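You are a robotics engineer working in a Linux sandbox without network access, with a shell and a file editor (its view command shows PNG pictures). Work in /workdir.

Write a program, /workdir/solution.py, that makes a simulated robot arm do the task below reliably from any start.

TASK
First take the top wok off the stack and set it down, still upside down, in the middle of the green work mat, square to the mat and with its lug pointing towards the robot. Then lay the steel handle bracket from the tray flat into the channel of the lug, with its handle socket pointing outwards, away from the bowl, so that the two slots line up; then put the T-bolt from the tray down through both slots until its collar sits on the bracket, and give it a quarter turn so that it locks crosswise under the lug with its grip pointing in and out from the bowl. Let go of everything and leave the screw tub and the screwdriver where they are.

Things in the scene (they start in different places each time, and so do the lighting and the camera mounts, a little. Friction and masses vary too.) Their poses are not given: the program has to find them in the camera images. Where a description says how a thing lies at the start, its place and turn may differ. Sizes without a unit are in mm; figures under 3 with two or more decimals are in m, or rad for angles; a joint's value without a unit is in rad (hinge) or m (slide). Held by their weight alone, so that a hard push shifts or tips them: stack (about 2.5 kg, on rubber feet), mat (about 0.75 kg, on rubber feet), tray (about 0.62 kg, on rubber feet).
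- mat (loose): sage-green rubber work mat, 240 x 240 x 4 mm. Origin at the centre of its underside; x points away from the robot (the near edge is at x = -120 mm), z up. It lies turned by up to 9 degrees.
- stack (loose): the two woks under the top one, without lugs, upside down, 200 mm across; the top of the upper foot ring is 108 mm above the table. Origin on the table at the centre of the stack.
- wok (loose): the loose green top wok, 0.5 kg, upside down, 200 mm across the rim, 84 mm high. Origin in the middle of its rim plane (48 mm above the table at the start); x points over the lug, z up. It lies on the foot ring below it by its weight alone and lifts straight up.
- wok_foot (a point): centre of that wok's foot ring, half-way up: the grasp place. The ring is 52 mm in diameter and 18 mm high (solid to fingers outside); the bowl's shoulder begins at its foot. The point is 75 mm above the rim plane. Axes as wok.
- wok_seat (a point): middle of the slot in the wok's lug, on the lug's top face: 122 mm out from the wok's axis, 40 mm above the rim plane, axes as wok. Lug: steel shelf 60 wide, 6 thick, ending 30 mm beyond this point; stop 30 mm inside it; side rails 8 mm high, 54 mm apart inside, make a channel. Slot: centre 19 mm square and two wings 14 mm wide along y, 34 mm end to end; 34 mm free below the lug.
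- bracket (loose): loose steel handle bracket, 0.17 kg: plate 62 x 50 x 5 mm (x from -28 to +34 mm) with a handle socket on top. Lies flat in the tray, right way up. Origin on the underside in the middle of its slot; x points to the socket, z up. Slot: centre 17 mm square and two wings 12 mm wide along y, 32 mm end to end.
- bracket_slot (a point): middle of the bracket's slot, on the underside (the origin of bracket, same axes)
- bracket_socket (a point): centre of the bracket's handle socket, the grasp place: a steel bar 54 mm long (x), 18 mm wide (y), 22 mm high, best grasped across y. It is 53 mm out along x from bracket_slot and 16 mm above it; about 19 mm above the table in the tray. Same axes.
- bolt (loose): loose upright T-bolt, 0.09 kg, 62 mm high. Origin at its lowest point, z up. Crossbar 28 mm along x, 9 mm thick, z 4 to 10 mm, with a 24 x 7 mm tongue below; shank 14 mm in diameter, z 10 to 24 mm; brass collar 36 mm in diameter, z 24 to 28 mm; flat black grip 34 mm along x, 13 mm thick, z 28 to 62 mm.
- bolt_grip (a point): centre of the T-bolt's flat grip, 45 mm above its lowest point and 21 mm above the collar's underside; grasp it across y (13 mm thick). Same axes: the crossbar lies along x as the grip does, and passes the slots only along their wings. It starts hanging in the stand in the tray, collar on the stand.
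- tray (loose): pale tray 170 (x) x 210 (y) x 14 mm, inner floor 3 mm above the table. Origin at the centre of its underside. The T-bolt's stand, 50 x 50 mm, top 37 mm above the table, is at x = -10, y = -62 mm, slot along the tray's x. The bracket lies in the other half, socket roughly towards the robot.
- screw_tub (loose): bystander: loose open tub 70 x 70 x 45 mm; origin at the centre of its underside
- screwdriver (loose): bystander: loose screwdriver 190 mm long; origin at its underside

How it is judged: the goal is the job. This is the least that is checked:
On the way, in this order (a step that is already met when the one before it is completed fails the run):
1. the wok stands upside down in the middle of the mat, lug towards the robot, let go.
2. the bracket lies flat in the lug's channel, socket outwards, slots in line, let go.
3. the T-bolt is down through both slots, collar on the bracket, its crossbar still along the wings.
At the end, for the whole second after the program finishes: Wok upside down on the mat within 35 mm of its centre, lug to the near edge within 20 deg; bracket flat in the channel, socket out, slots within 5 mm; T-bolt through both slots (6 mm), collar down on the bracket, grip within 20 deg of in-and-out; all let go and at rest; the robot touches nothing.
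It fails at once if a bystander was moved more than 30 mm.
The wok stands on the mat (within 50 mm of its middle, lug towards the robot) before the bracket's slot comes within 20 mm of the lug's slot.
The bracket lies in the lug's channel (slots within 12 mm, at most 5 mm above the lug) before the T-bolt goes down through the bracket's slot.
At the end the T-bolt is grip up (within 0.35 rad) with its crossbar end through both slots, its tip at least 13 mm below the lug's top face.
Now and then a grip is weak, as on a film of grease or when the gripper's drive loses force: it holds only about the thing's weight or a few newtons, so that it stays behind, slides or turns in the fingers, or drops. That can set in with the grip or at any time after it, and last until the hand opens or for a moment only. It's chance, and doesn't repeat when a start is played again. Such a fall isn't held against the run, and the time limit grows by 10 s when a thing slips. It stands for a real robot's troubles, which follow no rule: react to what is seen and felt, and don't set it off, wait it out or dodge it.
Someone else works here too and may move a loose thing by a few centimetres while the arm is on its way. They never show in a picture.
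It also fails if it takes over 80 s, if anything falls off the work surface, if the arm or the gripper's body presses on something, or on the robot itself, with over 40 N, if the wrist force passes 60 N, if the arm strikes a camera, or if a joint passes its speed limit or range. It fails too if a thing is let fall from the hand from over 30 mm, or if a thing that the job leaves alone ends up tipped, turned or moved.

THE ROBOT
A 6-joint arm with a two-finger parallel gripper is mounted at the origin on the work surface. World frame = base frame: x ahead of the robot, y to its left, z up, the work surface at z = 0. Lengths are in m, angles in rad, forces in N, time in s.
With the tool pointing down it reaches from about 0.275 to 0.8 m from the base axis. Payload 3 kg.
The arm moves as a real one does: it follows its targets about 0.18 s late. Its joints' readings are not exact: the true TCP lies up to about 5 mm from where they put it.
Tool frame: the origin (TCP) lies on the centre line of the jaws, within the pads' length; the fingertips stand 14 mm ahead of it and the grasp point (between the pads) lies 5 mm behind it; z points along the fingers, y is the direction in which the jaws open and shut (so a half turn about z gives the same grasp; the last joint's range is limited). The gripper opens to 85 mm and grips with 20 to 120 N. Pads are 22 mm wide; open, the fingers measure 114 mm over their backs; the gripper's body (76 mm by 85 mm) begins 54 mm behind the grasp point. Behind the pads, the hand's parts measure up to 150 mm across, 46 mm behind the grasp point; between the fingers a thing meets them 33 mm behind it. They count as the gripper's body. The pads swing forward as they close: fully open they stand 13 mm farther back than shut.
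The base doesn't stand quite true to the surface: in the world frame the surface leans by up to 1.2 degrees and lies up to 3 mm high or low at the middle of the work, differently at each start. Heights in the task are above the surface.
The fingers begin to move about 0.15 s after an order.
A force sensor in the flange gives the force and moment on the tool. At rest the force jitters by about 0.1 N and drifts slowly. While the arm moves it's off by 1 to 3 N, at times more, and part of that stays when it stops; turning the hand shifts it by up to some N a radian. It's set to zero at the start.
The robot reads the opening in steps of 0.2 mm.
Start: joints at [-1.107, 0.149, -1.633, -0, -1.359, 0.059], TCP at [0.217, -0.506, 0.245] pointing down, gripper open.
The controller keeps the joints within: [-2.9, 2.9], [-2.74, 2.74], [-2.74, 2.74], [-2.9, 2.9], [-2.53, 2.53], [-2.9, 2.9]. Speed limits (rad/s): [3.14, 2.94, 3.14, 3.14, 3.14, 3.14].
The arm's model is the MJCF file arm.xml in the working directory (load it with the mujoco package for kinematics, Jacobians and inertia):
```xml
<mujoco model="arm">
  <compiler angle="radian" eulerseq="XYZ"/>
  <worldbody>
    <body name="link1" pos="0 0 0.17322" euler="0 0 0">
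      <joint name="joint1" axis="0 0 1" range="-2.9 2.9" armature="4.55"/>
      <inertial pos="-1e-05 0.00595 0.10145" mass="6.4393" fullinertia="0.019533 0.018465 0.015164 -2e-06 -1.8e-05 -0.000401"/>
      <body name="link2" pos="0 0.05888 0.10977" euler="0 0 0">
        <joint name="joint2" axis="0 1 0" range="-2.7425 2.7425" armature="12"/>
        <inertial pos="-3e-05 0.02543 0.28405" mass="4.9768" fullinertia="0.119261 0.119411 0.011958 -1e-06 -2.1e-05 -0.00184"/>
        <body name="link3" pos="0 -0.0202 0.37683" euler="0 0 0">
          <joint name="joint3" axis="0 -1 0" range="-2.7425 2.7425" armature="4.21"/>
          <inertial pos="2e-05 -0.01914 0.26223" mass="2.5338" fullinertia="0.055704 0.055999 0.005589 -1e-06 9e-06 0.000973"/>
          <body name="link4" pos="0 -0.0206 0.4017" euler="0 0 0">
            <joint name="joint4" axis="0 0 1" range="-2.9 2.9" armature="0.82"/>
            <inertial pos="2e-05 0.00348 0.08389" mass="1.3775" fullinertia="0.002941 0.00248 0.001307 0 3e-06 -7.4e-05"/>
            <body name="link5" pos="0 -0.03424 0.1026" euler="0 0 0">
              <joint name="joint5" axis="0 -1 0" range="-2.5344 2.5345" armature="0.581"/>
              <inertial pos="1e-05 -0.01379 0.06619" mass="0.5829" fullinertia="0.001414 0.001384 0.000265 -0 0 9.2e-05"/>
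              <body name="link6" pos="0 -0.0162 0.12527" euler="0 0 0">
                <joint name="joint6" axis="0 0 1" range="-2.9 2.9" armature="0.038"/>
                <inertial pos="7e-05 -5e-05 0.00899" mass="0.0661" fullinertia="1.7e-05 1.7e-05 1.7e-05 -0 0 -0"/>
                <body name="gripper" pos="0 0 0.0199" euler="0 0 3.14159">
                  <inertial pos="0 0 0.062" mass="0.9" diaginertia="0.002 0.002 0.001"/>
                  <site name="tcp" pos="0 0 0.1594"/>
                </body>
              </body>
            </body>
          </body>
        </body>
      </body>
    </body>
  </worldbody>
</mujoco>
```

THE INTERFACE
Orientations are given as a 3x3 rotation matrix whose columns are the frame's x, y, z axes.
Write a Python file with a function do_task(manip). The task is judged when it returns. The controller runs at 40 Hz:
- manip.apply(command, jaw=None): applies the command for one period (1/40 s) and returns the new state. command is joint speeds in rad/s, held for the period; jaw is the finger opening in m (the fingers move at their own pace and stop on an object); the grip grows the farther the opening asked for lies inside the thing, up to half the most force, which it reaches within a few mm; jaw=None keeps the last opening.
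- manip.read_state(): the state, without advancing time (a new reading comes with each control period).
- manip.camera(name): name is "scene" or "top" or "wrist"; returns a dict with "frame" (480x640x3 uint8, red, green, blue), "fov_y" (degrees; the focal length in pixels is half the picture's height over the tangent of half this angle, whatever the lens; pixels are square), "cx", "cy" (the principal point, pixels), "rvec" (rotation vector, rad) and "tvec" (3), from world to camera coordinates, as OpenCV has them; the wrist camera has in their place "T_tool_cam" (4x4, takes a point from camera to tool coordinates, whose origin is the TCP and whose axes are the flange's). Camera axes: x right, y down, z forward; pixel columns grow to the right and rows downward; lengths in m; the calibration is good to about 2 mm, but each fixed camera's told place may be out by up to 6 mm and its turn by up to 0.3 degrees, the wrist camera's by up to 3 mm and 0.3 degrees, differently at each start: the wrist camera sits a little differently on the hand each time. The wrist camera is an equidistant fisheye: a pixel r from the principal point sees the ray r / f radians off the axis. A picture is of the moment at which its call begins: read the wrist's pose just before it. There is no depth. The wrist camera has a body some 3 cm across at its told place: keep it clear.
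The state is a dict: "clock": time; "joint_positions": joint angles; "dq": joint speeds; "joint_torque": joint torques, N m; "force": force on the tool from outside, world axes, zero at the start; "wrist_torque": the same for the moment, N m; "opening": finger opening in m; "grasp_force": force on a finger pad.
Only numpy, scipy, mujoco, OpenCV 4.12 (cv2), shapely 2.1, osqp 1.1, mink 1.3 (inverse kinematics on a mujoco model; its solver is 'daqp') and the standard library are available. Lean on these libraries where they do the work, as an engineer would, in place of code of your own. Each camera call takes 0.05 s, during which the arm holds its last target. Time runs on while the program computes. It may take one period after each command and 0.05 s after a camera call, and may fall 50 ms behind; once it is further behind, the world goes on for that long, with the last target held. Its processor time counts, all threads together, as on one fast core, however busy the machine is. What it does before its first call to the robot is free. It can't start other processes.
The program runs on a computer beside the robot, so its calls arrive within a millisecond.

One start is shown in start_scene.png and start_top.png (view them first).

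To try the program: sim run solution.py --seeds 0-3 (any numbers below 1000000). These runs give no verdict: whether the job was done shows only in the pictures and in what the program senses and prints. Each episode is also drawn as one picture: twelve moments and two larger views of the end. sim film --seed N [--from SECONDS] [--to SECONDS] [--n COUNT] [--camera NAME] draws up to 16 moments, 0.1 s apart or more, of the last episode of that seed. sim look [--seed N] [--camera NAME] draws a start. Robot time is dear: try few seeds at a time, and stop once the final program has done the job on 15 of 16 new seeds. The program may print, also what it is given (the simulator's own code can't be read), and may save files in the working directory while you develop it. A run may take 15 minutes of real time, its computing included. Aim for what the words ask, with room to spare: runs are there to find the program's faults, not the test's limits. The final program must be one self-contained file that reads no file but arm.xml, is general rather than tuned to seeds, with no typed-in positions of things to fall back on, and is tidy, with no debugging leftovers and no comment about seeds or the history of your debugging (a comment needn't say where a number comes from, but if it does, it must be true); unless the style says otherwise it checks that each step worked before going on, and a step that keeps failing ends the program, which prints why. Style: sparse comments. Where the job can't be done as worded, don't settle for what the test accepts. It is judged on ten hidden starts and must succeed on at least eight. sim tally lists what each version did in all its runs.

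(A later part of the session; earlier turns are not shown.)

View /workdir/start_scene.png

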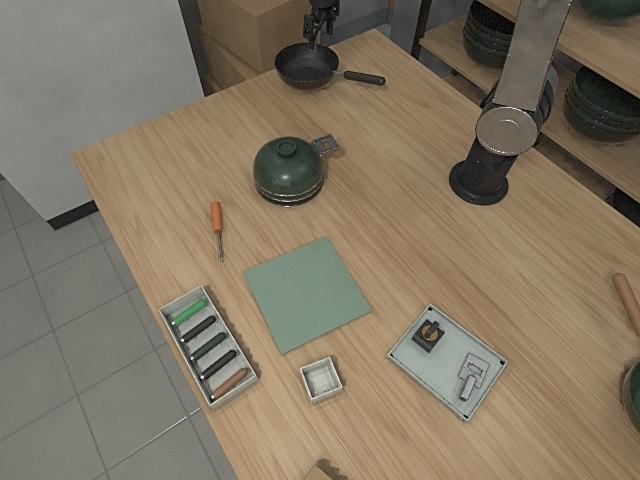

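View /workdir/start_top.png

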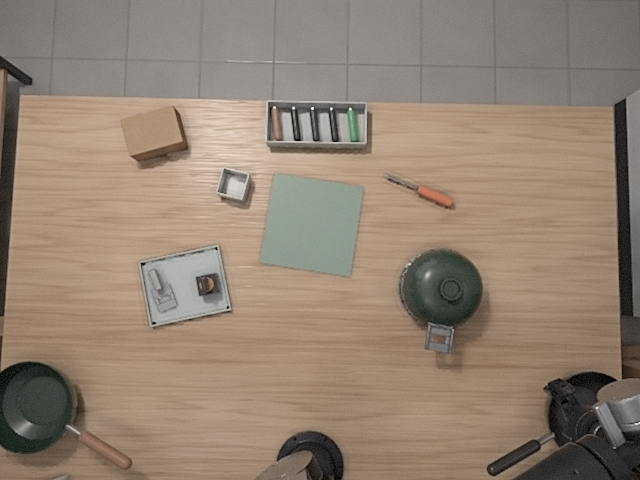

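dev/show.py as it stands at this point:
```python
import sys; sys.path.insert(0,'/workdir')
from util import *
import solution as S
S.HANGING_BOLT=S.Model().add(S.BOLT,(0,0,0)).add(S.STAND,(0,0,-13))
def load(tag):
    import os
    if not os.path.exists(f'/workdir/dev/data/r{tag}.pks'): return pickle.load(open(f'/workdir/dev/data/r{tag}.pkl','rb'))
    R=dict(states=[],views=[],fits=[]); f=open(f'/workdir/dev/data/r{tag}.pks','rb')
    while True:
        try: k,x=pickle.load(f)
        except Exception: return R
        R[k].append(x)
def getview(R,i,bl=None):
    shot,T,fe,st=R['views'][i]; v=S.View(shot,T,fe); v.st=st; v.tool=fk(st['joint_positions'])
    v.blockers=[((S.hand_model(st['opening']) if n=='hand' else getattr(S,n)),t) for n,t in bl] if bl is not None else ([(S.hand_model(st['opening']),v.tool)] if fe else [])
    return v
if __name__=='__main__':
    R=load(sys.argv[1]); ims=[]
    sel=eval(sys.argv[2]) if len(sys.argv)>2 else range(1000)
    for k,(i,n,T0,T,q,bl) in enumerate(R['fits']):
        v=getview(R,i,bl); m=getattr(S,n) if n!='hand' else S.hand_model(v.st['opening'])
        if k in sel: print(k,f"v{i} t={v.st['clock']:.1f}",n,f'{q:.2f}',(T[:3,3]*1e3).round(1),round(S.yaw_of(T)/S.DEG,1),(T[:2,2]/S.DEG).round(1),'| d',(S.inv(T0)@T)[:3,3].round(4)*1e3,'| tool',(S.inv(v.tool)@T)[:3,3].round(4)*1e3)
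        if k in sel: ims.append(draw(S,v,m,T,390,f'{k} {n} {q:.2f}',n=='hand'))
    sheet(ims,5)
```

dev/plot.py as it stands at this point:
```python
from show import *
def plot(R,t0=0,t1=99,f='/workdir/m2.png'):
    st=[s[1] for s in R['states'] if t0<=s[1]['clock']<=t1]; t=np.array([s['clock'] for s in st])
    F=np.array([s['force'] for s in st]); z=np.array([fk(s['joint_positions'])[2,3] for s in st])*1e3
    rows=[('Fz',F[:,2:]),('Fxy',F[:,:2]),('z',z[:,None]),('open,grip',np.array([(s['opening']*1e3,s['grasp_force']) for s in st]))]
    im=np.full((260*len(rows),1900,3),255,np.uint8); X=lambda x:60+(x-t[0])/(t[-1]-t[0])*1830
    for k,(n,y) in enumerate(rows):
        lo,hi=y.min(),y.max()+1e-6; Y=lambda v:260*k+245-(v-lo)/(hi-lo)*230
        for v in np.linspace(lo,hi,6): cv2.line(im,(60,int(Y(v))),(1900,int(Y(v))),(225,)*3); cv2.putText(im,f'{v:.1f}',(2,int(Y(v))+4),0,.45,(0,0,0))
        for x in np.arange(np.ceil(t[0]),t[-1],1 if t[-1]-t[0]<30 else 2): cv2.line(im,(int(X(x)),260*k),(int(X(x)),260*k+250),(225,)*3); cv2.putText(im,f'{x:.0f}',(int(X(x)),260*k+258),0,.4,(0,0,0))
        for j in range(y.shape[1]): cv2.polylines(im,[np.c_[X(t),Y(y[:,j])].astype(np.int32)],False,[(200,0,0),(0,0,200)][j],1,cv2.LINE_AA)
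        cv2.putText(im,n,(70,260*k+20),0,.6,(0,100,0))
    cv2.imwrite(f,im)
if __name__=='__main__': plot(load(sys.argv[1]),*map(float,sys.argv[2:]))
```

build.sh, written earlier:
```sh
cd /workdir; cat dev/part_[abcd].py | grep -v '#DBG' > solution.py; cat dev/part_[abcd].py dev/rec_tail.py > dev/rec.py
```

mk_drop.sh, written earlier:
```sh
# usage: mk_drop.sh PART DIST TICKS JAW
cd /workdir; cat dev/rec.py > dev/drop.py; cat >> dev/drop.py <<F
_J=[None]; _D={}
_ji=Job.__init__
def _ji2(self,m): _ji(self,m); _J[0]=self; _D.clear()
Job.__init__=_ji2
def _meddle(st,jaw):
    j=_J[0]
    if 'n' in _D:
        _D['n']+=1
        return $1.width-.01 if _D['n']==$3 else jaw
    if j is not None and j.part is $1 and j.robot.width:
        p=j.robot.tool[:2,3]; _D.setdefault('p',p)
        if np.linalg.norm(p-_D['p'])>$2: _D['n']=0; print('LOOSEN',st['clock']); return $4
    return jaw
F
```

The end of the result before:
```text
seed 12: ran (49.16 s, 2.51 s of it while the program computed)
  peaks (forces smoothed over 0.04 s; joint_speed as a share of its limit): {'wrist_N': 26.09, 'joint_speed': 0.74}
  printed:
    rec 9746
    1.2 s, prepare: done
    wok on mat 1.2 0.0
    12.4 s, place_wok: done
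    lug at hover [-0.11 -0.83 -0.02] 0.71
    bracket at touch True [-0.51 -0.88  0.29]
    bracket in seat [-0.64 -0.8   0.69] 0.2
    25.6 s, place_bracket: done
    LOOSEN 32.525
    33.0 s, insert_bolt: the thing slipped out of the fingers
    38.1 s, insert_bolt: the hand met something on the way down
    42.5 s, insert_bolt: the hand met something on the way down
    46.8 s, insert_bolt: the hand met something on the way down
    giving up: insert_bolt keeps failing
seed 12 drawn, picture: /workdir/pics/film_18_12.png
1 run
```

```bash
cd /workdir/dev; python - <<'E'
from show import *
R=load('9746'); ims=[]
for k,(i,n,T0,T,q,bl) in enumerate(R['fits']):
    t=R['views'][i][3]['clock']
    if 33<t<43:
        v=getview(R,i,bl); print(k,round(t,1),n,round(q,2),ps(S,T)); ims.append(draw(S,v,getattr(S,n),T,480,f'{k} {n} {q:.2f} t{t:.1f}',pad=110))
sheet(ims[:4],4)
for c,s,j in R['states']:
    if 37.7<s['clock']<38.3: print(round(s['clock'],2),(fk(s['joint_positions'])[:3,3]*1e3).round(1),s['force'].round(1),s['wrist_torque'].round(2),s['opening'])
E
```

View /workdir/m.png

```text
27 36.0 BOLT_GRIP_DOWN 0.81 [402.1005 183.6215  -7.308 ] yaw 16.2 n [-0.2327  0.0973]
28 37.5 BOLT_GRIP_DOWN 0.82 [402.4995 183.2071  -6.0074] yaw 16.3 n [-0.0616  0.2015]
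29 39.7 BOLT_GRIP_DOWN 0.85 [402.9411 183.8215  -4.2153] yaw 16.3 n [-0.7113 -0.1427]
30 41.3 BOLT_GRIP_DOWN 0.85 [402.4592 183.2003  -6.2358] yaw 16.3 n [-0.0801  0.2014]
37.72 [382.6 177.9  80.9] [ 2.  -1.7  1.1] [ 0.09  0.1  -0.08] 0.049981000000000005
37.74 [382.7 177.9  80.4] [ 1.8 -1.7  1.2] [ 0.11  0.09 -0.08] 0.049981000000000005
37.77 [382.7 178.   79.6] [ 1.7 -1.6  1.3] [ 0.09  0.1  -0.08] 0.049981000000000005
37.79 [382.8 178.   78.5] [ 2.  -2.1  1.1] [ 0.09  0.09 -0.08] 0.049981000000000005
37.82 [382.9 178.1  77.1] [ 0.7 -1.5  3.4] [ 0.06  0.31 -0.11] 0.049981000000000005
37.84 [382.9 178.1  75.3] [ 1.1 -1.8  3.2] [ 0.04  0.31 -0.12] 0.049981000000000005
37.87 [382.8 178.   73.3] [-1.9 -1.4  5.4] [ 0.04  0.83 -0.22] 0.049981000000000005
37.89 [382.7 178.   71.1] [ 1.8 -1.3  1.2] [ 0.1   0.17 -0.09] 0.049981000000000005
37.92 [382.7 177.9  68.7] [ 2.1 -2.  -0.1] [ 0.1   0.11 -0.09] 0.049981000000000005
37.94 [382.8 178.   66.3] [ 1.8 -1.7  0.4] [ 0.1   0.09 -0.08] 0.049981000000000005
37.97 [382.8 178.   64. ] [ 1.  -1.1  4.2] [ 0.01  0.25 -0.12] 0.049981000000000005
37.99 [382.7 177.9  61.8] [ 2.1 -1.3  0. ] [ 0.11  0.1  -0.09] 0.049981000000000005
38.02 [382.5 177.8  59.9] [ 2.  -1.9 -0.2] [ 0.09  0.09 -0.08] 0.049981000000000005
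38.04 [382.3 177.7  58.2] [ 0.9 -1.4  2.4] [ 0.11  0.23 -0.11] 0.049981000000000005
38.07 [382.  177.6  56.9] [-3.4  0.7  5.7] [ 0.38  0.93 -0.23] 0.049981000000000005
38.09 [381.6 177.6  55.9] [-5.2  2.3  8.2] [ 0.47  1.28 -0.28] 0.049981000000000005
38.12 [381.2 177.6  55.1] [-6.4  2.6  8.6] [ 0.52  1.45 -0.31] 0.049981000000000005
38.14 [380.9 177.6  54.6] [-5.5  2.4  7.2] [ 0.5   1.34 -0.3 ] 0.049981000000000005
38.17 [380.8 177.6  54.4] [-5.2  1.5  6.8] [ 0.47  1.29 -0.29] 0.049981000000000005
38.19 [380.9 177.7  54.5] [-4.4  1.7  8.1] [ 0.45  1.2  -0.27] 0.049981000000000005
38.22 [380.8 177.7  54.4] [-4.9  1.4  7. ] [ 0.46  1.27 -0.28] 0.049981000000000005
38.24 [380.8 177.7  54.5] [-4.6  1.8  7.6] [ 0.46  1.22 -0.28] 0.049981000000000005
38.27 [380.8 177.7  54.5] [-4.7  1.5  6.5] [ 0.46  1.22 -0.28] 0.049981000000000005
38.29 [380.8 177.6  54.7] [-3.2  1.4  6.2] [ 0.43  0.95 -0.22] 0.049981000000000005
```

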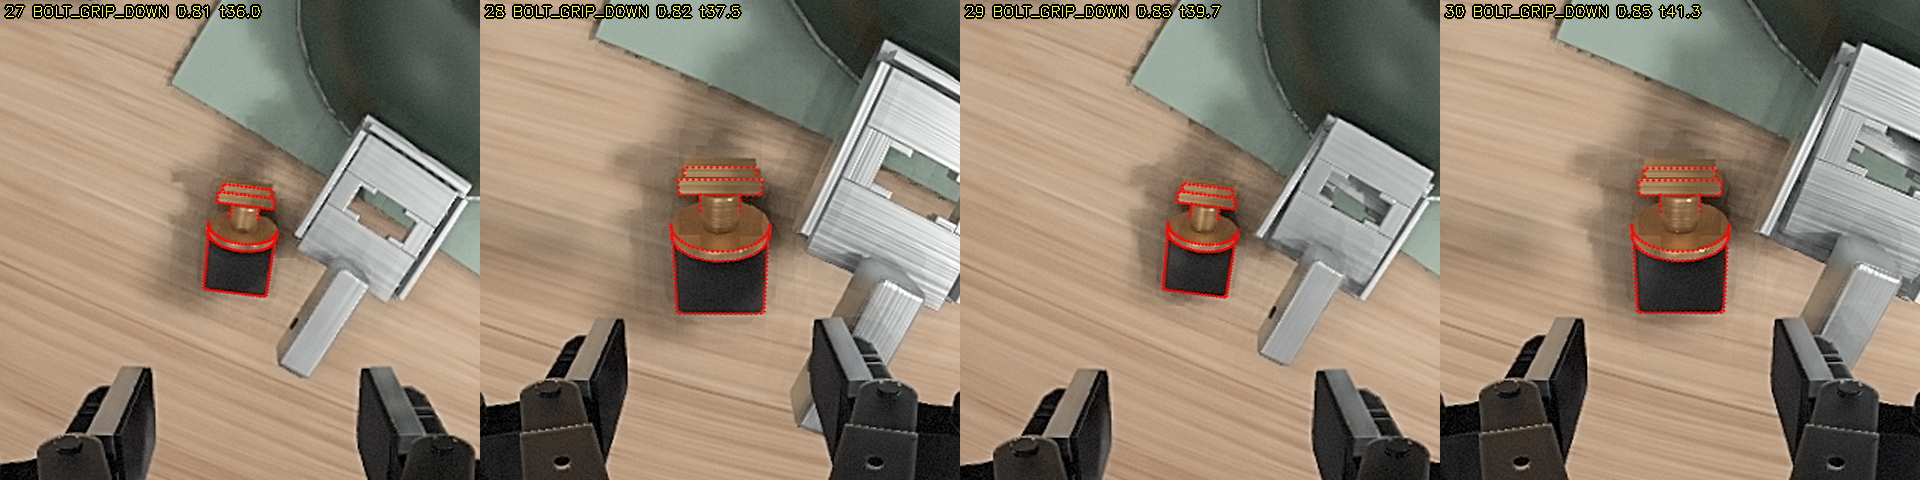

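```bash
cd /workdir/dev; sh mk_drop.sh BOLT_PART 0.04 10 0.0135; cd ..; sim run dev/drop.py --seeds 9
```

```text
seed 9: ran (64.75 s, 2.9 s of it while the program computed)
  peaks (forces smoothed over 0.04 s; joint_speed as a share of its limit): {'wrist_N': 24.69, 'joint_speed': 0.73}; upsets: ['mat was moved 22 mm at 8.7 s']
  printed:
    rec 6807
    1.2 s, prepare: done
    wok on mat 1.3 0.2
    12.5 s, place_wok: done
    lug at hover [-0.25 -0.12 -0.23] 0.73
    bracket at touch True [-0.7   0.09 -0.79]
    bracket in seat [-0.92  0.11 -0.79] 0.2
    25.9 s, place_bracket: done
    LOOSEN 32.4333
    32.9 s, insert_bolt: the thing slipped out of the fingers
    bolt aim [-0.44  0.04 -0.39] held [-1.27  0.13 55.05] 0.5
    bolt at touch True [ 0.48 -0.11 -3.66]
    60.6 s, insert_bolt: done
    bolt final [ 2.51 -2.13  0.51]
    63.3 s, turn_bolt: done
seed 9 drawn, picture: /workdir/pics/film_19_9.png
1 run
```

```bash
cd /workdir; sim film --seed 9 --from 34 --to 57 --n 16 --camera scene; cd dev; python plot.py 6807 32 64; python show.py 6807 "range(24,45)"
```

View /workdir/m2.png

View /workdir/pics/film_19_9.png

```text
picture: /workdir/pics/part_2_9.png
24 v13 t=27.3 BOLT 0.84 [455.8 317.5   8.3] 23.3 [-0.6 -0.6] | d [ 0.8  0.2 -1.2] | tool [ 48.4  -1.5 117.5]
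25 v14 t=28.2 BOLT 0.71 [454.9 317.2   7.3] 20.8 [0.3 0.4] | d [-1.   0.1 -1. ] | tool [ 0.7  0.9 90.4]
26 v14 t=28.2 STAND 0.95 [455.5 317.6  -3.6] 21.0 [0.3 0.1] | d [0.7 0.1 2.1] | tool [  1.4   0.8 101.3]
27 v15 t=31.5 BOLT 0.66 [454.9 317.2  38.8] 21.0 [1.  0.3] | d [-0.4 -0.4 -0.1] | tool [-0.4  0.4 53.3]
28 v16 t=35.6 BOLT_GRIP_DOWN 0.45 [436.8  14.7  -8.8] -173.8 [4.2 1.8] | d [  -5.1 -106.5   -5.3] | tool [ 34.1 100.4 206.5]
29 v16 t=35.6 BOLT_TIP_DOWN 0.67 [437.8 159.5  -1.1] 59.7 [-4.9 -6.1] | d [-4.1 38.2  2.4] | tool [ 72.7 -39.1 199. ]
30 v17 t=37.7 BOLT_TIP_DOWN 0.76 [436.4 160.6  -0.8] 59.6 [-0.2 -0.6] | d [0.3 1.8 0.4] | tool [ 13.8  -2.9 102.7]
31 v18 t=40.8 BOLT_TIP_DOWN 0.81 [436.5 160.3   8.9] 59.7 [0.4 0.2] | d [-0.7  0.2 -1.8] | tool [23.3 -0.2 33.9]
32 v19 t=49.8 BOLT 0.76 [ 254.7 -255.4    2. ] -45.2 [1.  0.1] | d [-0.  -0.1 -2.1] | tool [ 29.6   1.2 131.9]
33 v20 t=50.7 BOLT 0.72 [ 254.3 -254.9    0.9] -45.5 [1.1 0.2] | d [-0.6  0.  -1.1] | tool [-0.5  0.6 90.3]
34 v21 t=53.2 BOLT 0.67 [ 255.2 -254.5   14.6] -45.5 [ 0.2 -0.2] | d [-0.8 -0.1  0.1] | tool [-0.8  0.1 53.2]
35 v22 t=55.8 BOLT 0.51 [445.7 -50.7  74.5] 96.6 [-0.1  0.3] | d [-0.   0.1  0. ] | tool [-0.8  0.1 53.2]
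36 v22 t=55.8 BOLT 0.62 [445.5 -50.1  74.6] 96.6 [-0.1  0.3] | d [0.6 0.2 0.1] | tool [-0.2 -0.  53.1]
37 v22 t=55.8 BOLT 0.67 [445.7 -50.7  72.6] 96.6 [-0.1  0.3] | d [-0.   0.1  0.1] | tool [-0.8  0.  55.1]
38 v22 t=55.8 BOLT 0.63 [445.7 -51.1  70.6] 96.6 [-0.1  0.1] | d [-0.5  0.2  0.1] | tool [-1.2 -0.  57.1]
39 v22 t=55.8 BOLT 0.62 [445.8 -52.   68.6] 96.6 [-0.1  0.5] | d [-1.3  0.1  0.1] | tool [-2.1  0.  59.1]
40 v22 t=55.8 BOLT 0.56 [445.9 -52.6  66.6] 96.6 [-0.1  0.5] | d [-1.9  0.1  0. ] | tool [-2.7  0.1 61.1]
41 v22 t=55.8 BOLT 0.58 [446.  -52.9  64.6] 96.6 [-0.1  0.4] | d [-2.2  0.   0.1] | tool [-3.   0.1 63.1]
42 v22 t=55.8 BOLT 0.53 [446.  -53.   62.6] 96.6 [-0.1  0.4] | d [-2.4  0.1  0.1] | tool [-3.2  0.1 65.1]
43 v22 t=55.8 BOLT 0.53 [446.  -53.5  60.7] 96.6 [-0.1  0.3] | d [-2.9  0.1  0.1] | tool [-3.7  0.1 67. ]
44 v22 t=55.8 BOLT 0.55 [446.1 -54.   58.7] 96.6 [-0.1  0.4] | d [-3.4  0.1  0.2] | tool [-4.2  0.1 69. ]
```

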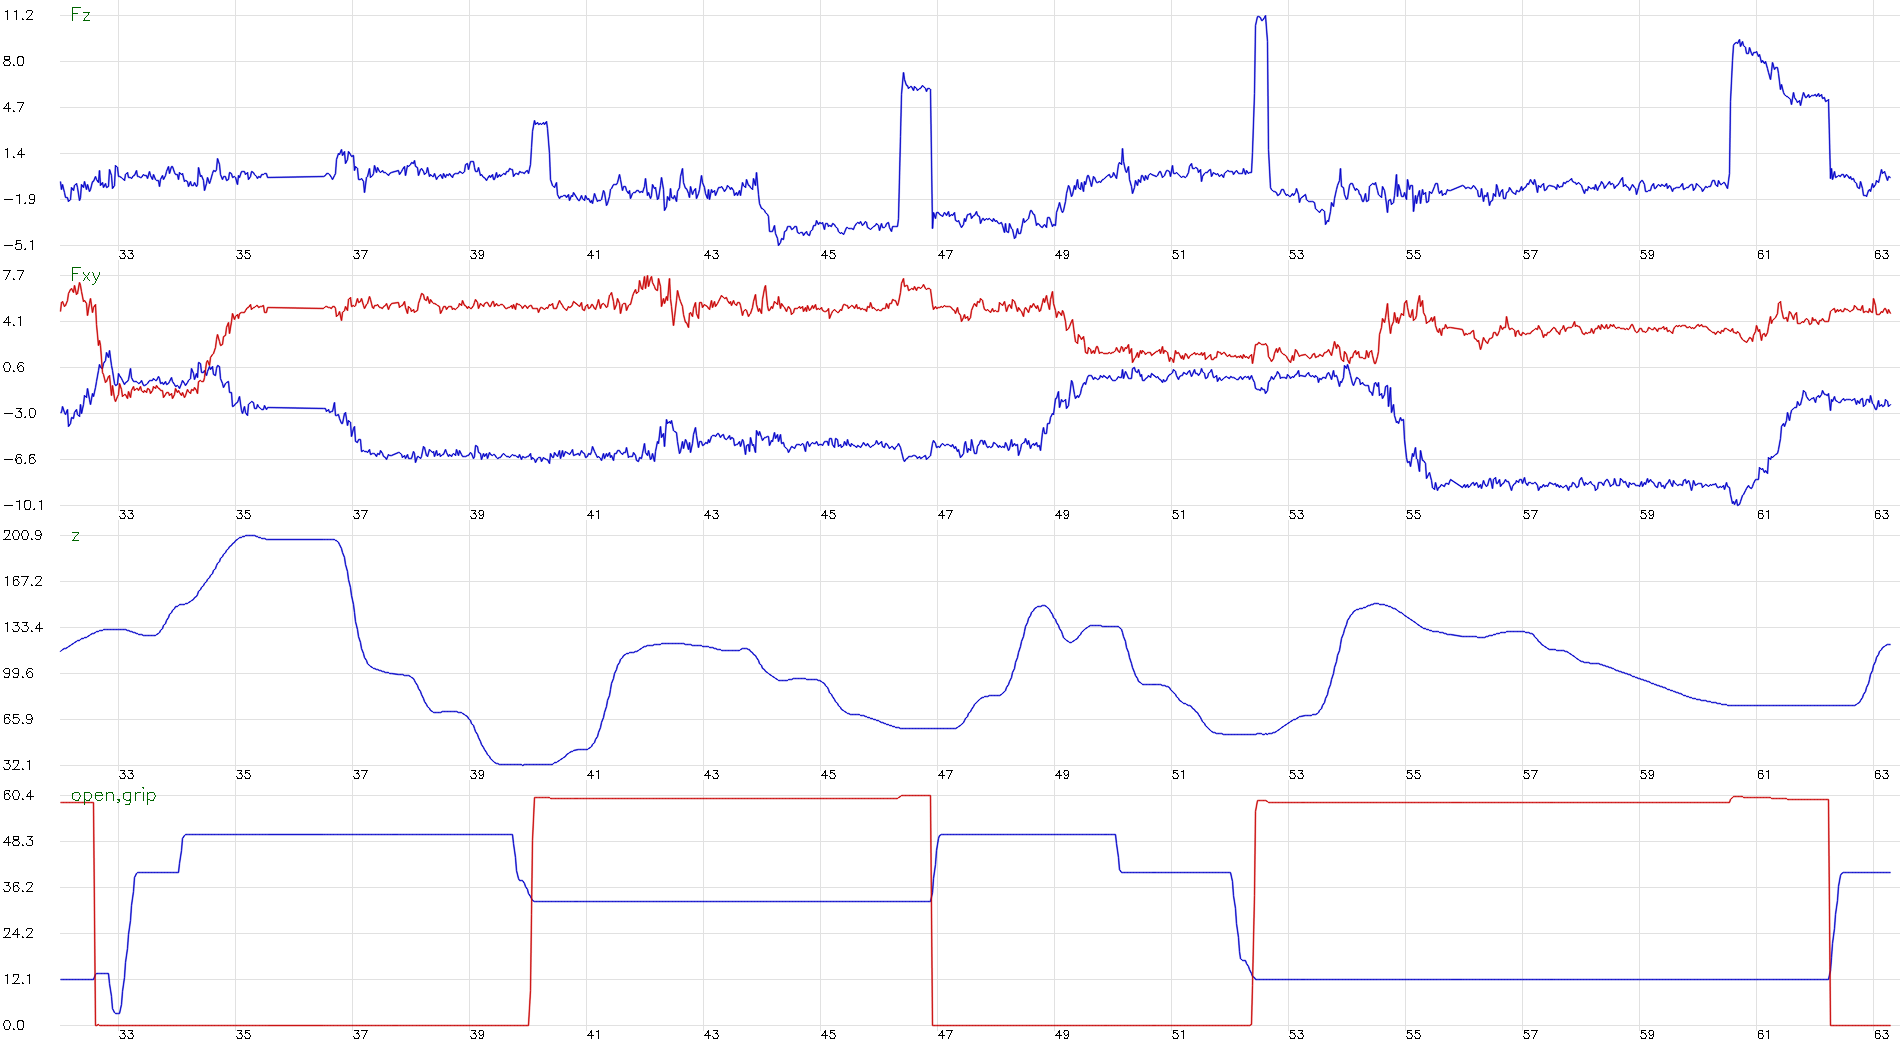

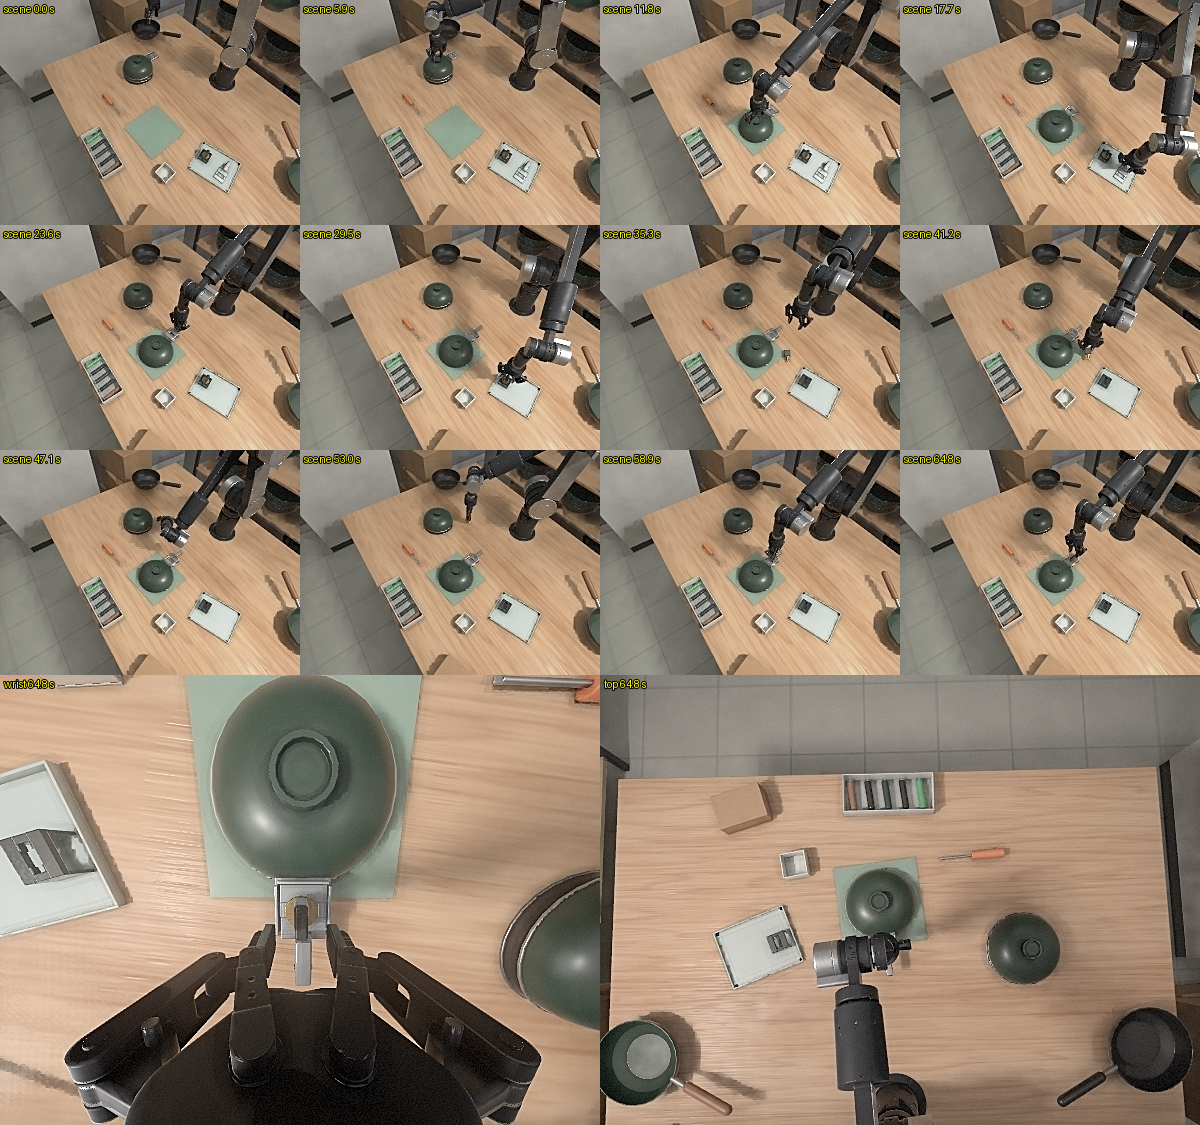

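```bash
cd /workdir && sh dev/build.sh; wc -l dev/part_*.py solution.py; cat dev/part_a.py dev/part_b.py
```

```bash
cd /workdir && cat dev/part_c.py
```

```bash
cd /workdir && cat dev/part_d.py; cat dev/mk_drop.sh; sim tally
```

```text
   380 dev/part_a.py
    51 dev/part_b.py
   230 dev/part_c.py
   535 dev/part_d.py
  1189 solution.py
  2385 total
"""Set a wok on the mat, lay the handle bracket in its lug and lock it with the T-bolt.

Things are found by matching edge models to the pictures: roughly with the top camera, then
exactly with the wrist camera, which is first calibrated on the fingertips. Poses are 4x4 matrices.
"""
from collections import Counter
from contextlib import suppress

import cv2
import mink
import mujoco
import numpy as np
from scipy.ndimage import distance_transform_edt, gaussian_filter1d
from scipy.spatial.transform import Rotation, Slerp

cv2.setNumThreads(1)
MM = 1e-3
DEG = np.pi / 180
DT = 1 / 40


class StepFailed(Exception):
    """A try at a step went wrong; the step may be tried again."""


# ---------------------------------------------------------------- poses

def pose(xyz=(0, 0, 0), yaw=0.0, rotvec=None):
    T = np.eye(4)
    T[:3, :3] = cv2.Rodrigues(np.array((0, 0, yaw) if rotvec is None else rotvec, float))[0]
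    T[:3, 3] = xyz
    return T


def shift(x=0.0, y=0.0, z=0.0):
    return pose((x, y, z))


def transform(T, points):
    return points @ T[:3, :3].T + T[:3, 3]


def yaw_of(T):
    return np.arctan2(T[1, 0], T[0, 0])


def tilt_of(T):
    return np.arccos(np.clip(T[2, 2], -1, 1))


def level(T):
    return pose(T[:3, 3], yaw_of(T))


def wrap(angle):
    return (angle + np.pi) % (2 * np.pi) - np.pi


def gap(A, B):
    """Distance and angle between two poses."""
    D = inv(A) @ B
    return np.linalg.norm(D[:3, 3]), np.arccos(np.clip((np.trace(D[:3, :3]) - 1) / 2, -1, 1))


inv = np.linalg.inv
DOWN = pose(rotvec=(np.pi, 0, 0))


# ---------------------------------------------------------------- edge models (sizes in mm)

def rect(x0, x1, y0, y1):
    return [(x0, y0), (x1, y0), (x1, y1), (x0, y1), (x0, y0)]


def circle(radius, count=32):
    a = np.linspace(0, 2 * np.pi, count + 1)
    return np.c_[radius * np.cos(a), radius * np.sin(a)]


def slot(centre, wing, length):
    c, w, e = centre / 2, wing / 2, length / 2
    half = [(c, -c), (w, -c), (w, -e), (-w, -e), (-w, -c), (-c, -c)]
    return half + [(-x, -y) for x, y in half] + half[:1]


class Model:
    """Points along a thing's edges, and the boxes with which it hides what lies behind it."""

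    def __init__(self, spacing=2.5, reaches=(5, 3, 3, 2, 2), channels=(1, 1, 1)):
        self.spacing, self.reaches, self.channels = spacing, reaches, np.float32(channels)
        self.points, self.tangents, self.faces = np.zeros((3, 0, 3))
        self.weights = np.zeros(0)
        self.boxes = np.zeros((0, 2, 3))

    def line(self, a, b, weight=1.0, face=(0, 0, 0)):
        a, b = np.array(a, float), np.array(b, float)
        length = np.linalg.norm(b - a)
        n = max(1, round(length / self.spacing))
        along = (np.arange(n)[:, None] + 0.5) / n
        self.points = np.vstack([self.points, (a + along * (b - a)) * MM])
        self.tangents = np.vstack([self.tangents, np.tile((b - a) / length, (n, 1))])
        self.faces = np.vstack([self.faces, np.tile(face, (n, 1))])
        self.weights = np.r_[self.weights, np.full(n, weight)]
        return self

    def outline(self, path, z, weight=1.0, foot=None):
        """Edges at height z, the solid on their left; foot is the height of the walls' lower edges."""
        for (x0, y0), (x1, y1) in zip(path[:-1], path[1:]):
            self.line((x0, y0, z), (x1, y1, z), weight)
            if foot is not None:
                self.line((x0, y0, foot), (x1, y1, foot), weight / 2, (y1 - y0, x0 - x1, 0))
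        return self

    def box(self, x0, x1, y0, y1, z0, z1):
        self.boxes = np.vstack([self.boxes, np.array([[(x0, y0, z0), (x1, y1, z1)]]) * MM])
        return self

    def disc(self, radius, z0, z1):
        for angle in np.arange(15, 90, 15) * DEG:
            x, y = radius * np.cos(angle), radius * np.sin(angle)
            self.box(-x, x, -y, y, z0, z1)
        return self

    def placed(self, T):
        self.points = transform(T, self.points)
        self.tangents, self.faces = self.tangents @ T[:3, :3].T, self.faces @ T[:3, :3].T
        return self

    def add(self, other, xyz):
        offset = np.array(xyz) * MM
        self.points = np.vstack([self.points, other.points + offset])
        self.tangents = np.vstack([self.tangents, other.tangents])
        self.faces = np.vstack([self.faces, other.faces])
        self.weights = np.r_[self.weights, other.weights]
        self.boxes = np.vstack([self.boxes, other.boxes + offset])
        return self

    def hides(self, T, eye, points):
        """Which of the world points this thing, at pose T, hides from the eye."""
        Ti = inv(T)
        start = transform(Ti, points)[:, None]
        ray = transform(Ti, eye) - start + 1e-12
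        t0 = (self.boxes[:, 0] + 0.2 * MM - start) / ray
        t1 = (self.boxes[:, 1] - 0.2 * MM - start) / ray
        enter, leave = np.minimum(t0, t1).max(2), np.maximum(t0, t1).min(2)
        return ((enter < leave) & (leave > 0) & (enter < 1)).any(1)


def lug_model():
    m = Model().outline(slot(19, 14, 34), 0, 2.0, foot=-6).outline([(30, -27), (30, 27)], 0, foot=-6)
    m.outline([(-27, -30), (30, -30)], 8, foot=-6).outline([(30, 30), (-27, 30)], 8, foot=-6)
    m.outline([(30, -27), (-27, -27)], 8, 0.5).outline([(-27, 27), (30, 27)], 8, 0.5)
    m.outline(rect(-33, -30, -26, 26), 8, 0.7)
    return m.box(-30, 30, 27, 30, -6, 8).box(-30, 30, -30, -27, -6, 8)


def bracket_model():
    m = Model().outline(rect(-28, 34, -25, 25), 5, foot=0).outline(slot(17, 12, 32), 5, 2.0, foot=0)
    m.outline(rect(26.5, 79.5, -8.5, 8.5), 26, 0.5)
    m.box(26, 80, -9, 9, 5, 25.5).box(-28, -8.5, -25, 25, 0, 5).box(8.5, 34, -25, 25, 0, 5)
    return m.box(-9, 9, 16, 25, 0, 5).box(-9, 9, -25, -16, 0, 5)


def bolt_model():
    m = Model().outline(circle(17.7, 40), 28, 2.0, foot=24).outline(rect(-16.5, 16.5, -6.1, 6.1), 61)
    m.outline([(-15, -6.5), (15, -6.5)], 28.5, 0.5).outline([(15, 6.5), (-15, 6.5)], 28.5, 0.5)
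    for s in (-1, 1):
        m.line((14 * s, -4.5, 4), (14 * s, 4.5, 4), 3.0, (s, 0, 0))
    return m.box(-17, 17, -6.5, 6.5, 28, 60.5).disc(17.5, 24, 28)


def lying(angle):
    """The bolt's pose when it lies on its collar, its tip that far up from straight down and pointing along x."""
    height = 0.0177 * np.sin(angle) + 0.002 * abs(np.cos(angle))
    return shift(z=height) @ pose(rotvec=(0, -angle, 0)) @ pose((0, 0, -0.026), -np.pi / 2)


def lying_bolt_model(angle):
    """The edges that show from above; the bolt's y axis then points upwards."""
    m = Model(2)
    paths = [(5.5, [(-16.8, 30), (-16.8, 61.5), (16.8, 61.5), (16.8, 30)]), (0, [(-7, 11), (-7, 20)]),
             (0, [(7, 11), (7, 20)]), (4.5, rect(-14, 14, 4, 10)), (3.5, [(-12, 4), (-12, 0), (12, 0), (12, 4)])]
    for y, path in paths:
        for (x0, z0), (x1, z1) in zip(path[:-1], path[1:]):
            m.line((x0, y, z0), (x1, y, z1), 2.0 if z0 > 28 else 1.0)
    return m.outline(circle(17.7)[:17], 24).outline(circle(17.7)[:17], 28).placed(lying(angle))


def wok_model():
    m = Model(4).outline(circle(25.4), 84, 2.0).outline(circle(21.3)[::-1], 84, 2.0).add(LUG, (122, 0, 40))
    return m.disc(103, 0, 22).disc(88, 0, 45)


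def far_wok_model():
    """The wok as the top camera can make it out."""
    m = Model(5).outline(circle(23.5), 84).outline(circle(97)[2:-2], 22).outline(rect(114, 130, -17, 17), 40)
    return m.outline([(95, -30), (152, -30), (152, 30), (95, 30)], 44, 3.0)


def hand_model(opening):
    """The fingertips' edges, and boxes around the hand, in tool coordinates."""
    y, tip = opening / MM / 2 + 0.25, finger_tip(opening) / MM
    m = Model(1.5, (12, 8, 5, 3, 2, 2)).box(-15, 15, -75, 75, -120, tip - 62)
    for s in (-1, 1):
        m.line((-9, s * y, tip), (9, s * y, tip)).line((10.4, s * (y + 1), tip), (10.4, s * (y + 6), tip), 3.0)
        m.line((-11, s * y, tip - 2), (-11, s * y, tip - 20))
        m.box(-12, 12, *sorted((s * (y - 1), s * (y + 10))), tip - 40, tip + 1)
        m.box(-16, 16, *sorted((s * (y - 4), s * (y + 35))), tip - 70, tip - 30)
    return m


def finger_tip(opening):
    """How far the fingertips stand ahead of the TCP: the pads swing on a link of about 57 mm."""
    def swing(width):
        return np.sqrt(0.057 ** 2 - (width / 2 - 0.0054) ** 2)
    return 0.014 - (swing(0) - swing(opening))


LUG = lug_model()
BRACKET = bracket_model()
BOLT = bolt_model()
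WOK = wok_model()
FAR_WOK = far_wok_model()
GRIP_DOWN, TIP_DOWN = 108.7 * DEG, 59 * DEG  # the two ways in which the bolt comes to lie
BOLT_GRIP_DOWN, BOLT_TIP_DOWN = lying_bolt_model(GRIP_DOWN), lying_bolt_model(TIP_DOWN)
MAT = Model(6, (14, 10, 6, 3, 2), channels=(0.2, 1.8, 0.9)).outline(rect(-120, 120, -120, 120), 4)
STAND = Model().outline(rect(-25, 25, -25, 25), 37)
TRAY = Model(5, (8, 5, 3, 2)).outline(rect(-85, 85, -105, 105), 14).add(STAND, (-10, -62, 0))


# ---------------------------------------------------------------- vision

class View:
    """One picture, with the camera's pose in the world and the things known to block its sight."""
    CHANNELS = np.float32([(0.3, 0.5, 0.2), (1.2, -1.2, 0), (0.5, 0.5, -1)])  # brightness, redness, yellowness

    def __init__(self, shot, T, fisheye=False, blockers=()):
        self.rgb = shot["frame"]
        self.image = cv2.transform(self.rgb.astype(np.float32), self.CHANNELS)
        self.f = self.rgb.shape[0] / 2 / np.tan(shot["fov_y"] * DEG / 2)
        self.centre = np.array([shot["cx"], shot["cy"]])
        self.fisheye = fisheye
        self.blockers = list(blockers)
        self.T, self.eye = T, T[:3, 3]

    def project(self, points):
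        p = (points - self.eye) @ self.T[:3, :3]
        if self.fisheye:
            r = np.hypot(p[..., 0], p[..., 1]) + 1e-12
            scale = np.arctan2(r, p[..., 2]) / r
        else:
            scale = 1 / p[..., 2]
        return self.centre + self.f * p[..., :2] * scale[..., None]

    def sample(self, image, uv):
        return cv2.remap(image, uv.astype(np.float32), None, cv2.INTER_LINEAR, borderMode=cv2.BORDER_REPLICATE)

    def plan(self, image, T, half_x, half_y, step):
        """The image as seen square on the xy plane of T (rows along y), and each cell's place."""
        nx, ny = int(half_x / step), int(half_y / step)
        x, y = np.meshgrid(np.arange(-nx, nx + 1) * step, np.arange(-ny, ny + 1) * step)
        cells = transform(T, np.dstack([x, y, np.zeros_like(x)]))
        return self.sample(image, self.project(cells)), cells

    def visible(self, model, T):
        points = transform(T, model.points)
        uv = self.project(points)
        seen = ((uv > 4) & (uv < np.array(self.rgb.shape[1::-1]) - 5)).all(1)
        seen &= ((self.eye - points) * (model.faces @ T[:3, :3].T)).sum(1) >= 0
        return seen & ~self.blocked(points) & ~model.hides(T, self.eye, points)

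    def blocked(self, points):
        hidden = np.zeros(len(points), bool)
        for blocker, T in self.blockers:
            hidden |= blocker.hides(T, self.eye, points)
        return hidden


def edge_field(plan):
    """Each pixel's edge direction as (cos, sin) of twice its angle, short where the edge is faint."""
    gx = cv2.Sobel(plan, cv2.CV_32F, 1, 0, scale=1 / 8)
    gy = cv2.Sobel(plan, cv2.CV_32F, 0, 1, scale=1 / 8)
    ones = np.ones((1, 3), np.float32)
    xx, yy, xy = (cv2.GaussianBlur(cv2.transform(p, ones), (0, 0), 0.6) for p in (gx * gx, gy * gy, gx * gy))
    return np.dstack([yy - xx, -2 * xy]) / (xx + yy + 40)[..., None]


def search(view, model, T, radius, yaws, step, count=1):
    """The best places for the model within radius of T, in its xy plane and turned by any of yaws."""
    use = ~model.faces.any(1)
    points, tangents, weights = model.points[use], model.tangents[use], model.weights[use]
    cells = np.round(np.array([transform(pose(yaw=yaw), points)[:, :2] for yaw in yaws]) / step).astype(int)
    low, high = cells.min((0, 1)), cells.max((0, 1))
    middle, size = (low + high) // 2, (high - low) // 2 + 1
    cells += size - middle
    half = (size + int(radius / step) + 0.5) * step
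    blur = 0.4 * step * view.f / np.linalg.norm(view.eye - T[:3, 3])
    image = cv2.GaussianBlur(view.image, (0, 0), blur) if blur > 0.6 else view.image
    heights = np.round(points[:, 2] / max(3 * MM, 3 * step))
    scores = 0
    for height in np.unique(heights):
        at = heights == height
        plan, places = view.plan(image, T @ shift(*middle * step, points[at, 2].mean()), *half, step)
        coarse = cv2.resize(places, (32, 32))
        clear = np.float32(~view.blocked(coarse.reshape(-1, 3))).reshape(32, 32)
        field = edge_field(plan * model.channels) * cv2.resize(clear, plan.shape[1::-1])[..., None]
        field = cv2.GaussianBlur(field, (0, 0), 0.7)
        layer = []
        for yaw, cell in zip(yaws, cells[:, at]):
            angle = 2 * (np.arctan2(tangents[at, 1], tangents[at, 0]) + yaw)
            template = np.zeros((2 * size[1] + 1, 2 * size[0] + 1, 2), np.float32)
            np.add.at(template, (cell[:, 1], cell[:, 0]), np.c_[np.cos(angle), np.sin(angle)] * weights[at, None])
            layer.append(cv2.matchTemplate(field, template, cv2.TM_CCORR))
        scores = scores + np.array(layer) / weights.sum()
    found, mid = [], scores.shape[1] // 2
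    for _ in range(count):
        k, row, col = np.unravel_index(scores.argmax(), scores.shape)
        found.append((T @ pose(((col - mid) * step, (row - mid) * step, 0), yaws[k]), scores[k, row, col]))
        scores[max(k - 2, 0):k + 3, max(row - 2, 0):row + 3, max(col - 2, 0):col + 3] = -1
    return found


def nearest_edges(view, uv, normals, reach, channels):
    """For each pixel, the offset along its normal to the likeliest edge (a step or a thin line)."""
    offsets = np.arange(-reach - 3, reach + 3.01, 0.5)
    grid = uv[:, None] + offsets[:, None] * normals[:, None]
    along = (normals[:, ::-1] * (1, -1))[:, None]
    profile = sum(view.sample(view.image, grid + k * along) for k in (-1.2, 0, 1.2)) * channels / 3
    profile -= profile.mean(1, keepdims=True)
    slope = gaussian_filter1d(profile, 1.8, axis=1, order=1, mode="nearest")
    bend = gaussian_filter1d(profile, 1.8, axis=1, order=2, mode="nearest")
    energy = 2 * np.sqrt((slope ** 2 + 3.2 * bend ** 2).sum(2))
    left, here, right = energy[:, 5:-7], energy[:, 6:-6], energy[:, 7:-5]
    offsets = offsets[6:-6]
    merit = ((here >= left) & (here > right)) * here * np.exp(-(offsets / reach) ** 2)
    best = np.arange(len(uv)), merit.argmax(1)
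    fine = (right[best] - left[best]) / (2 * (2 * here[best] - left[best] - right[best]) + 1e-6)
    return offsets[best[1]] + 0.5 * np.clip(fine, -1, 1), here[best] * (merit[best] > 0)


def fit(view, model, T, freedom):
    """Refine a pose on the picture's edges; freedom is how far it may be out, along and about its axes.

    Returns the pose and the share of the visible edges that the picture bears out.
    """
    moved, prior = np.zeros(6), np.diag(1 / np.square(freedom))
    centre = model.points.mean(0)
    tolerance = max(1.0, 0.55 * MM * view.f / np.linalg.norm(transform(T, centre) - view.eye))
    support = 0.0
    for reach in model.reaches:
        seen = view.visible(model, T)
        if seen.sum() < 12:
            return T, 0.0
        local, weights = model.points[seen], model.weights[seen]
        uv = view.project(transform(T, local))
        along = view.project(transform(T, local + 1e-4 * model.tangents[seen])) - uv
        normals = along[:, ::-1] * (1, -1) / np.linalg.norm(along, axis=1, keepdims=True)
        offsets, strength = nearest_edges(view, uv, normals, reach, model.channels)
        motions = [np.tile(axis, (len(uv), 1)) for axis in np.eye(3)]
        motions += [np.cross(axis, local - centre) for axis in np.eye(3)]
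        J = ((view.project(transform(T, local + 1e-5 * np.array(motions))) - uv) * normals).sum(2).T / 1e-5
        trust = strength ** 2 / (strength ** 2 + 25)
        delta = np.zeros(6)
        for scale in np.geomspace(reach, max(reach / 4, 0.6), 5):
            w = weights * trust / (1 + ((offsets - J @ delta) / scale) ** 2) / 2
            delta = np.linalg.solve(J.T * w @ J + prior, J.T * w @ offsets - prior @ moved)
        moved += delta
        T = T @ pose(centre + delta[:3], rotvec=delta[3:]) @ shift(*-centre)
        support = np.average(trust * (np.abs(offsets - J @ delta) < tolerance), weights=weights)
    return T, support


def spread(xy, z, tilt, yaw):
    return np.array([xy * MM, xy * MM, z * MM, tilt * DEG, tilt * DEG, yaw * DEG])


def turns(limit, step):
    """Angles within limit of zero, in steps; both in degrees."""
    n = int(limit / step)
    return np.arange(-n, n + 1) * step * DEG


def locate(view, model, T, radius, yaws, freedom, step=1.5 * MM, count=3):
    """Search around T and refine the best places; returns the pose that fits best and its support."""
    places = search(view, model, T, radius, yaws, step, count)
    sight = transform(places[0][0], model.points.mean(0)) - view.eye
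    deeper = [(shift(*k * freedom[2] * sight / sight[2]) @ places[0][0], places[0][1]) for k in (-1, 1)]
    fits = [fit(view, model, place, freedom) + (score,) for place, score in places + deeper * (count > 1)]
    return max(fits, key=lambda f: f[1] + f[2])[:2]


def survey(view):
    """Rough poses of the wok, mat and tray, and a clear strip of table, from what is not wood-coloured."""
    step = 4 * MM
    colours, cells = view.plan(cv2.blur(view.image, (3, 3)), shift(0.5, 0, 0.02), 0.4, 0.7, step)
    wood = np.median(colours.reshape(-1, 3), axis=0)
    other = colours[..., 2] < 0.5 * wood[2]
    dark = colours[..., 0] < 0.65 * wood[0]
    reach = np.hypot(cells[..., 0], cells[..., 1])

    def blob(mask, width):
        fill = cv2.blur(mask.astype(np.float32), (int(width / step),) * 2, borderType=cv2.BORDER_CONSTANT)
        fill = cv2.GaussianBlur(fill, (0, 0), 3) * (reach > 0.275) * (reach < 0.8)
        return cells[np.unravel_index(fill.argmax(), fill.shape)]

    def at_height(point, seen_at, origin):
        point = view.eye + (point - view.eye) * (view.eye[2] - seen_at) / (view.eye[2] - point[2])
        return shift(point[0], point[1], origin)

    def confirmed(name, model, T, radius, yaws):
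        T, support = locate(view, model, T, radius, yaws, spread(10, 1, 0.1, 5), 3 * MM)
        if support < 0.5:
            raise StepFailed(f"the {name} is not to be seen in the top camera's picture")
        return T

    mat = confirmed("mat", MAT, at_height(blob(other & ~dark, 0.22), 0, 0), 0.04, turns(24, 2))
    on_mat = (np.abs(transform(inv(mat), cells)[..., :2]) < 0.13).all(2)
    tray = confirmed("tray", TRAY, at_height(blob(other & ~dark & ~on_mat, 0.18), 0, 0), 0.03, turns(180, 5))
    wok = confirmed("wok", FAR_WOK, at_height(blob(other & dark, 0.18), 0.08, 0.048), 0.03, turns(180, 5))
    in_work = (np.abs(transform(inv(mat @ shift(-0.1)), cells)[..., :2]) < (0.13, 0.06)).all(2)
    room = distance_transform_edt(~(other | dark | in_work)) * step

    def merit(strip):
        points = transform(strip, np.outer(np.linspace(-0.18, 0.18, 13), (1, 0, 0)))
        col, row = np.round((points - cells[0, 0])[:, :2].T / step).astype(int)
        return min(room[row, np.maximum(col, 0)].min(), 0.09) - 0.01 * gap(strip, tray)[0]

    strips = [pose(yaw=a) @ pose((r, 0, 0), np.pi / 2) for a in turns(45, 5) for r in (0.32, 0.36, 0.4, 0.45, 0.5)]
    return wok, mat, tray, max(strips, key=merit)
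```

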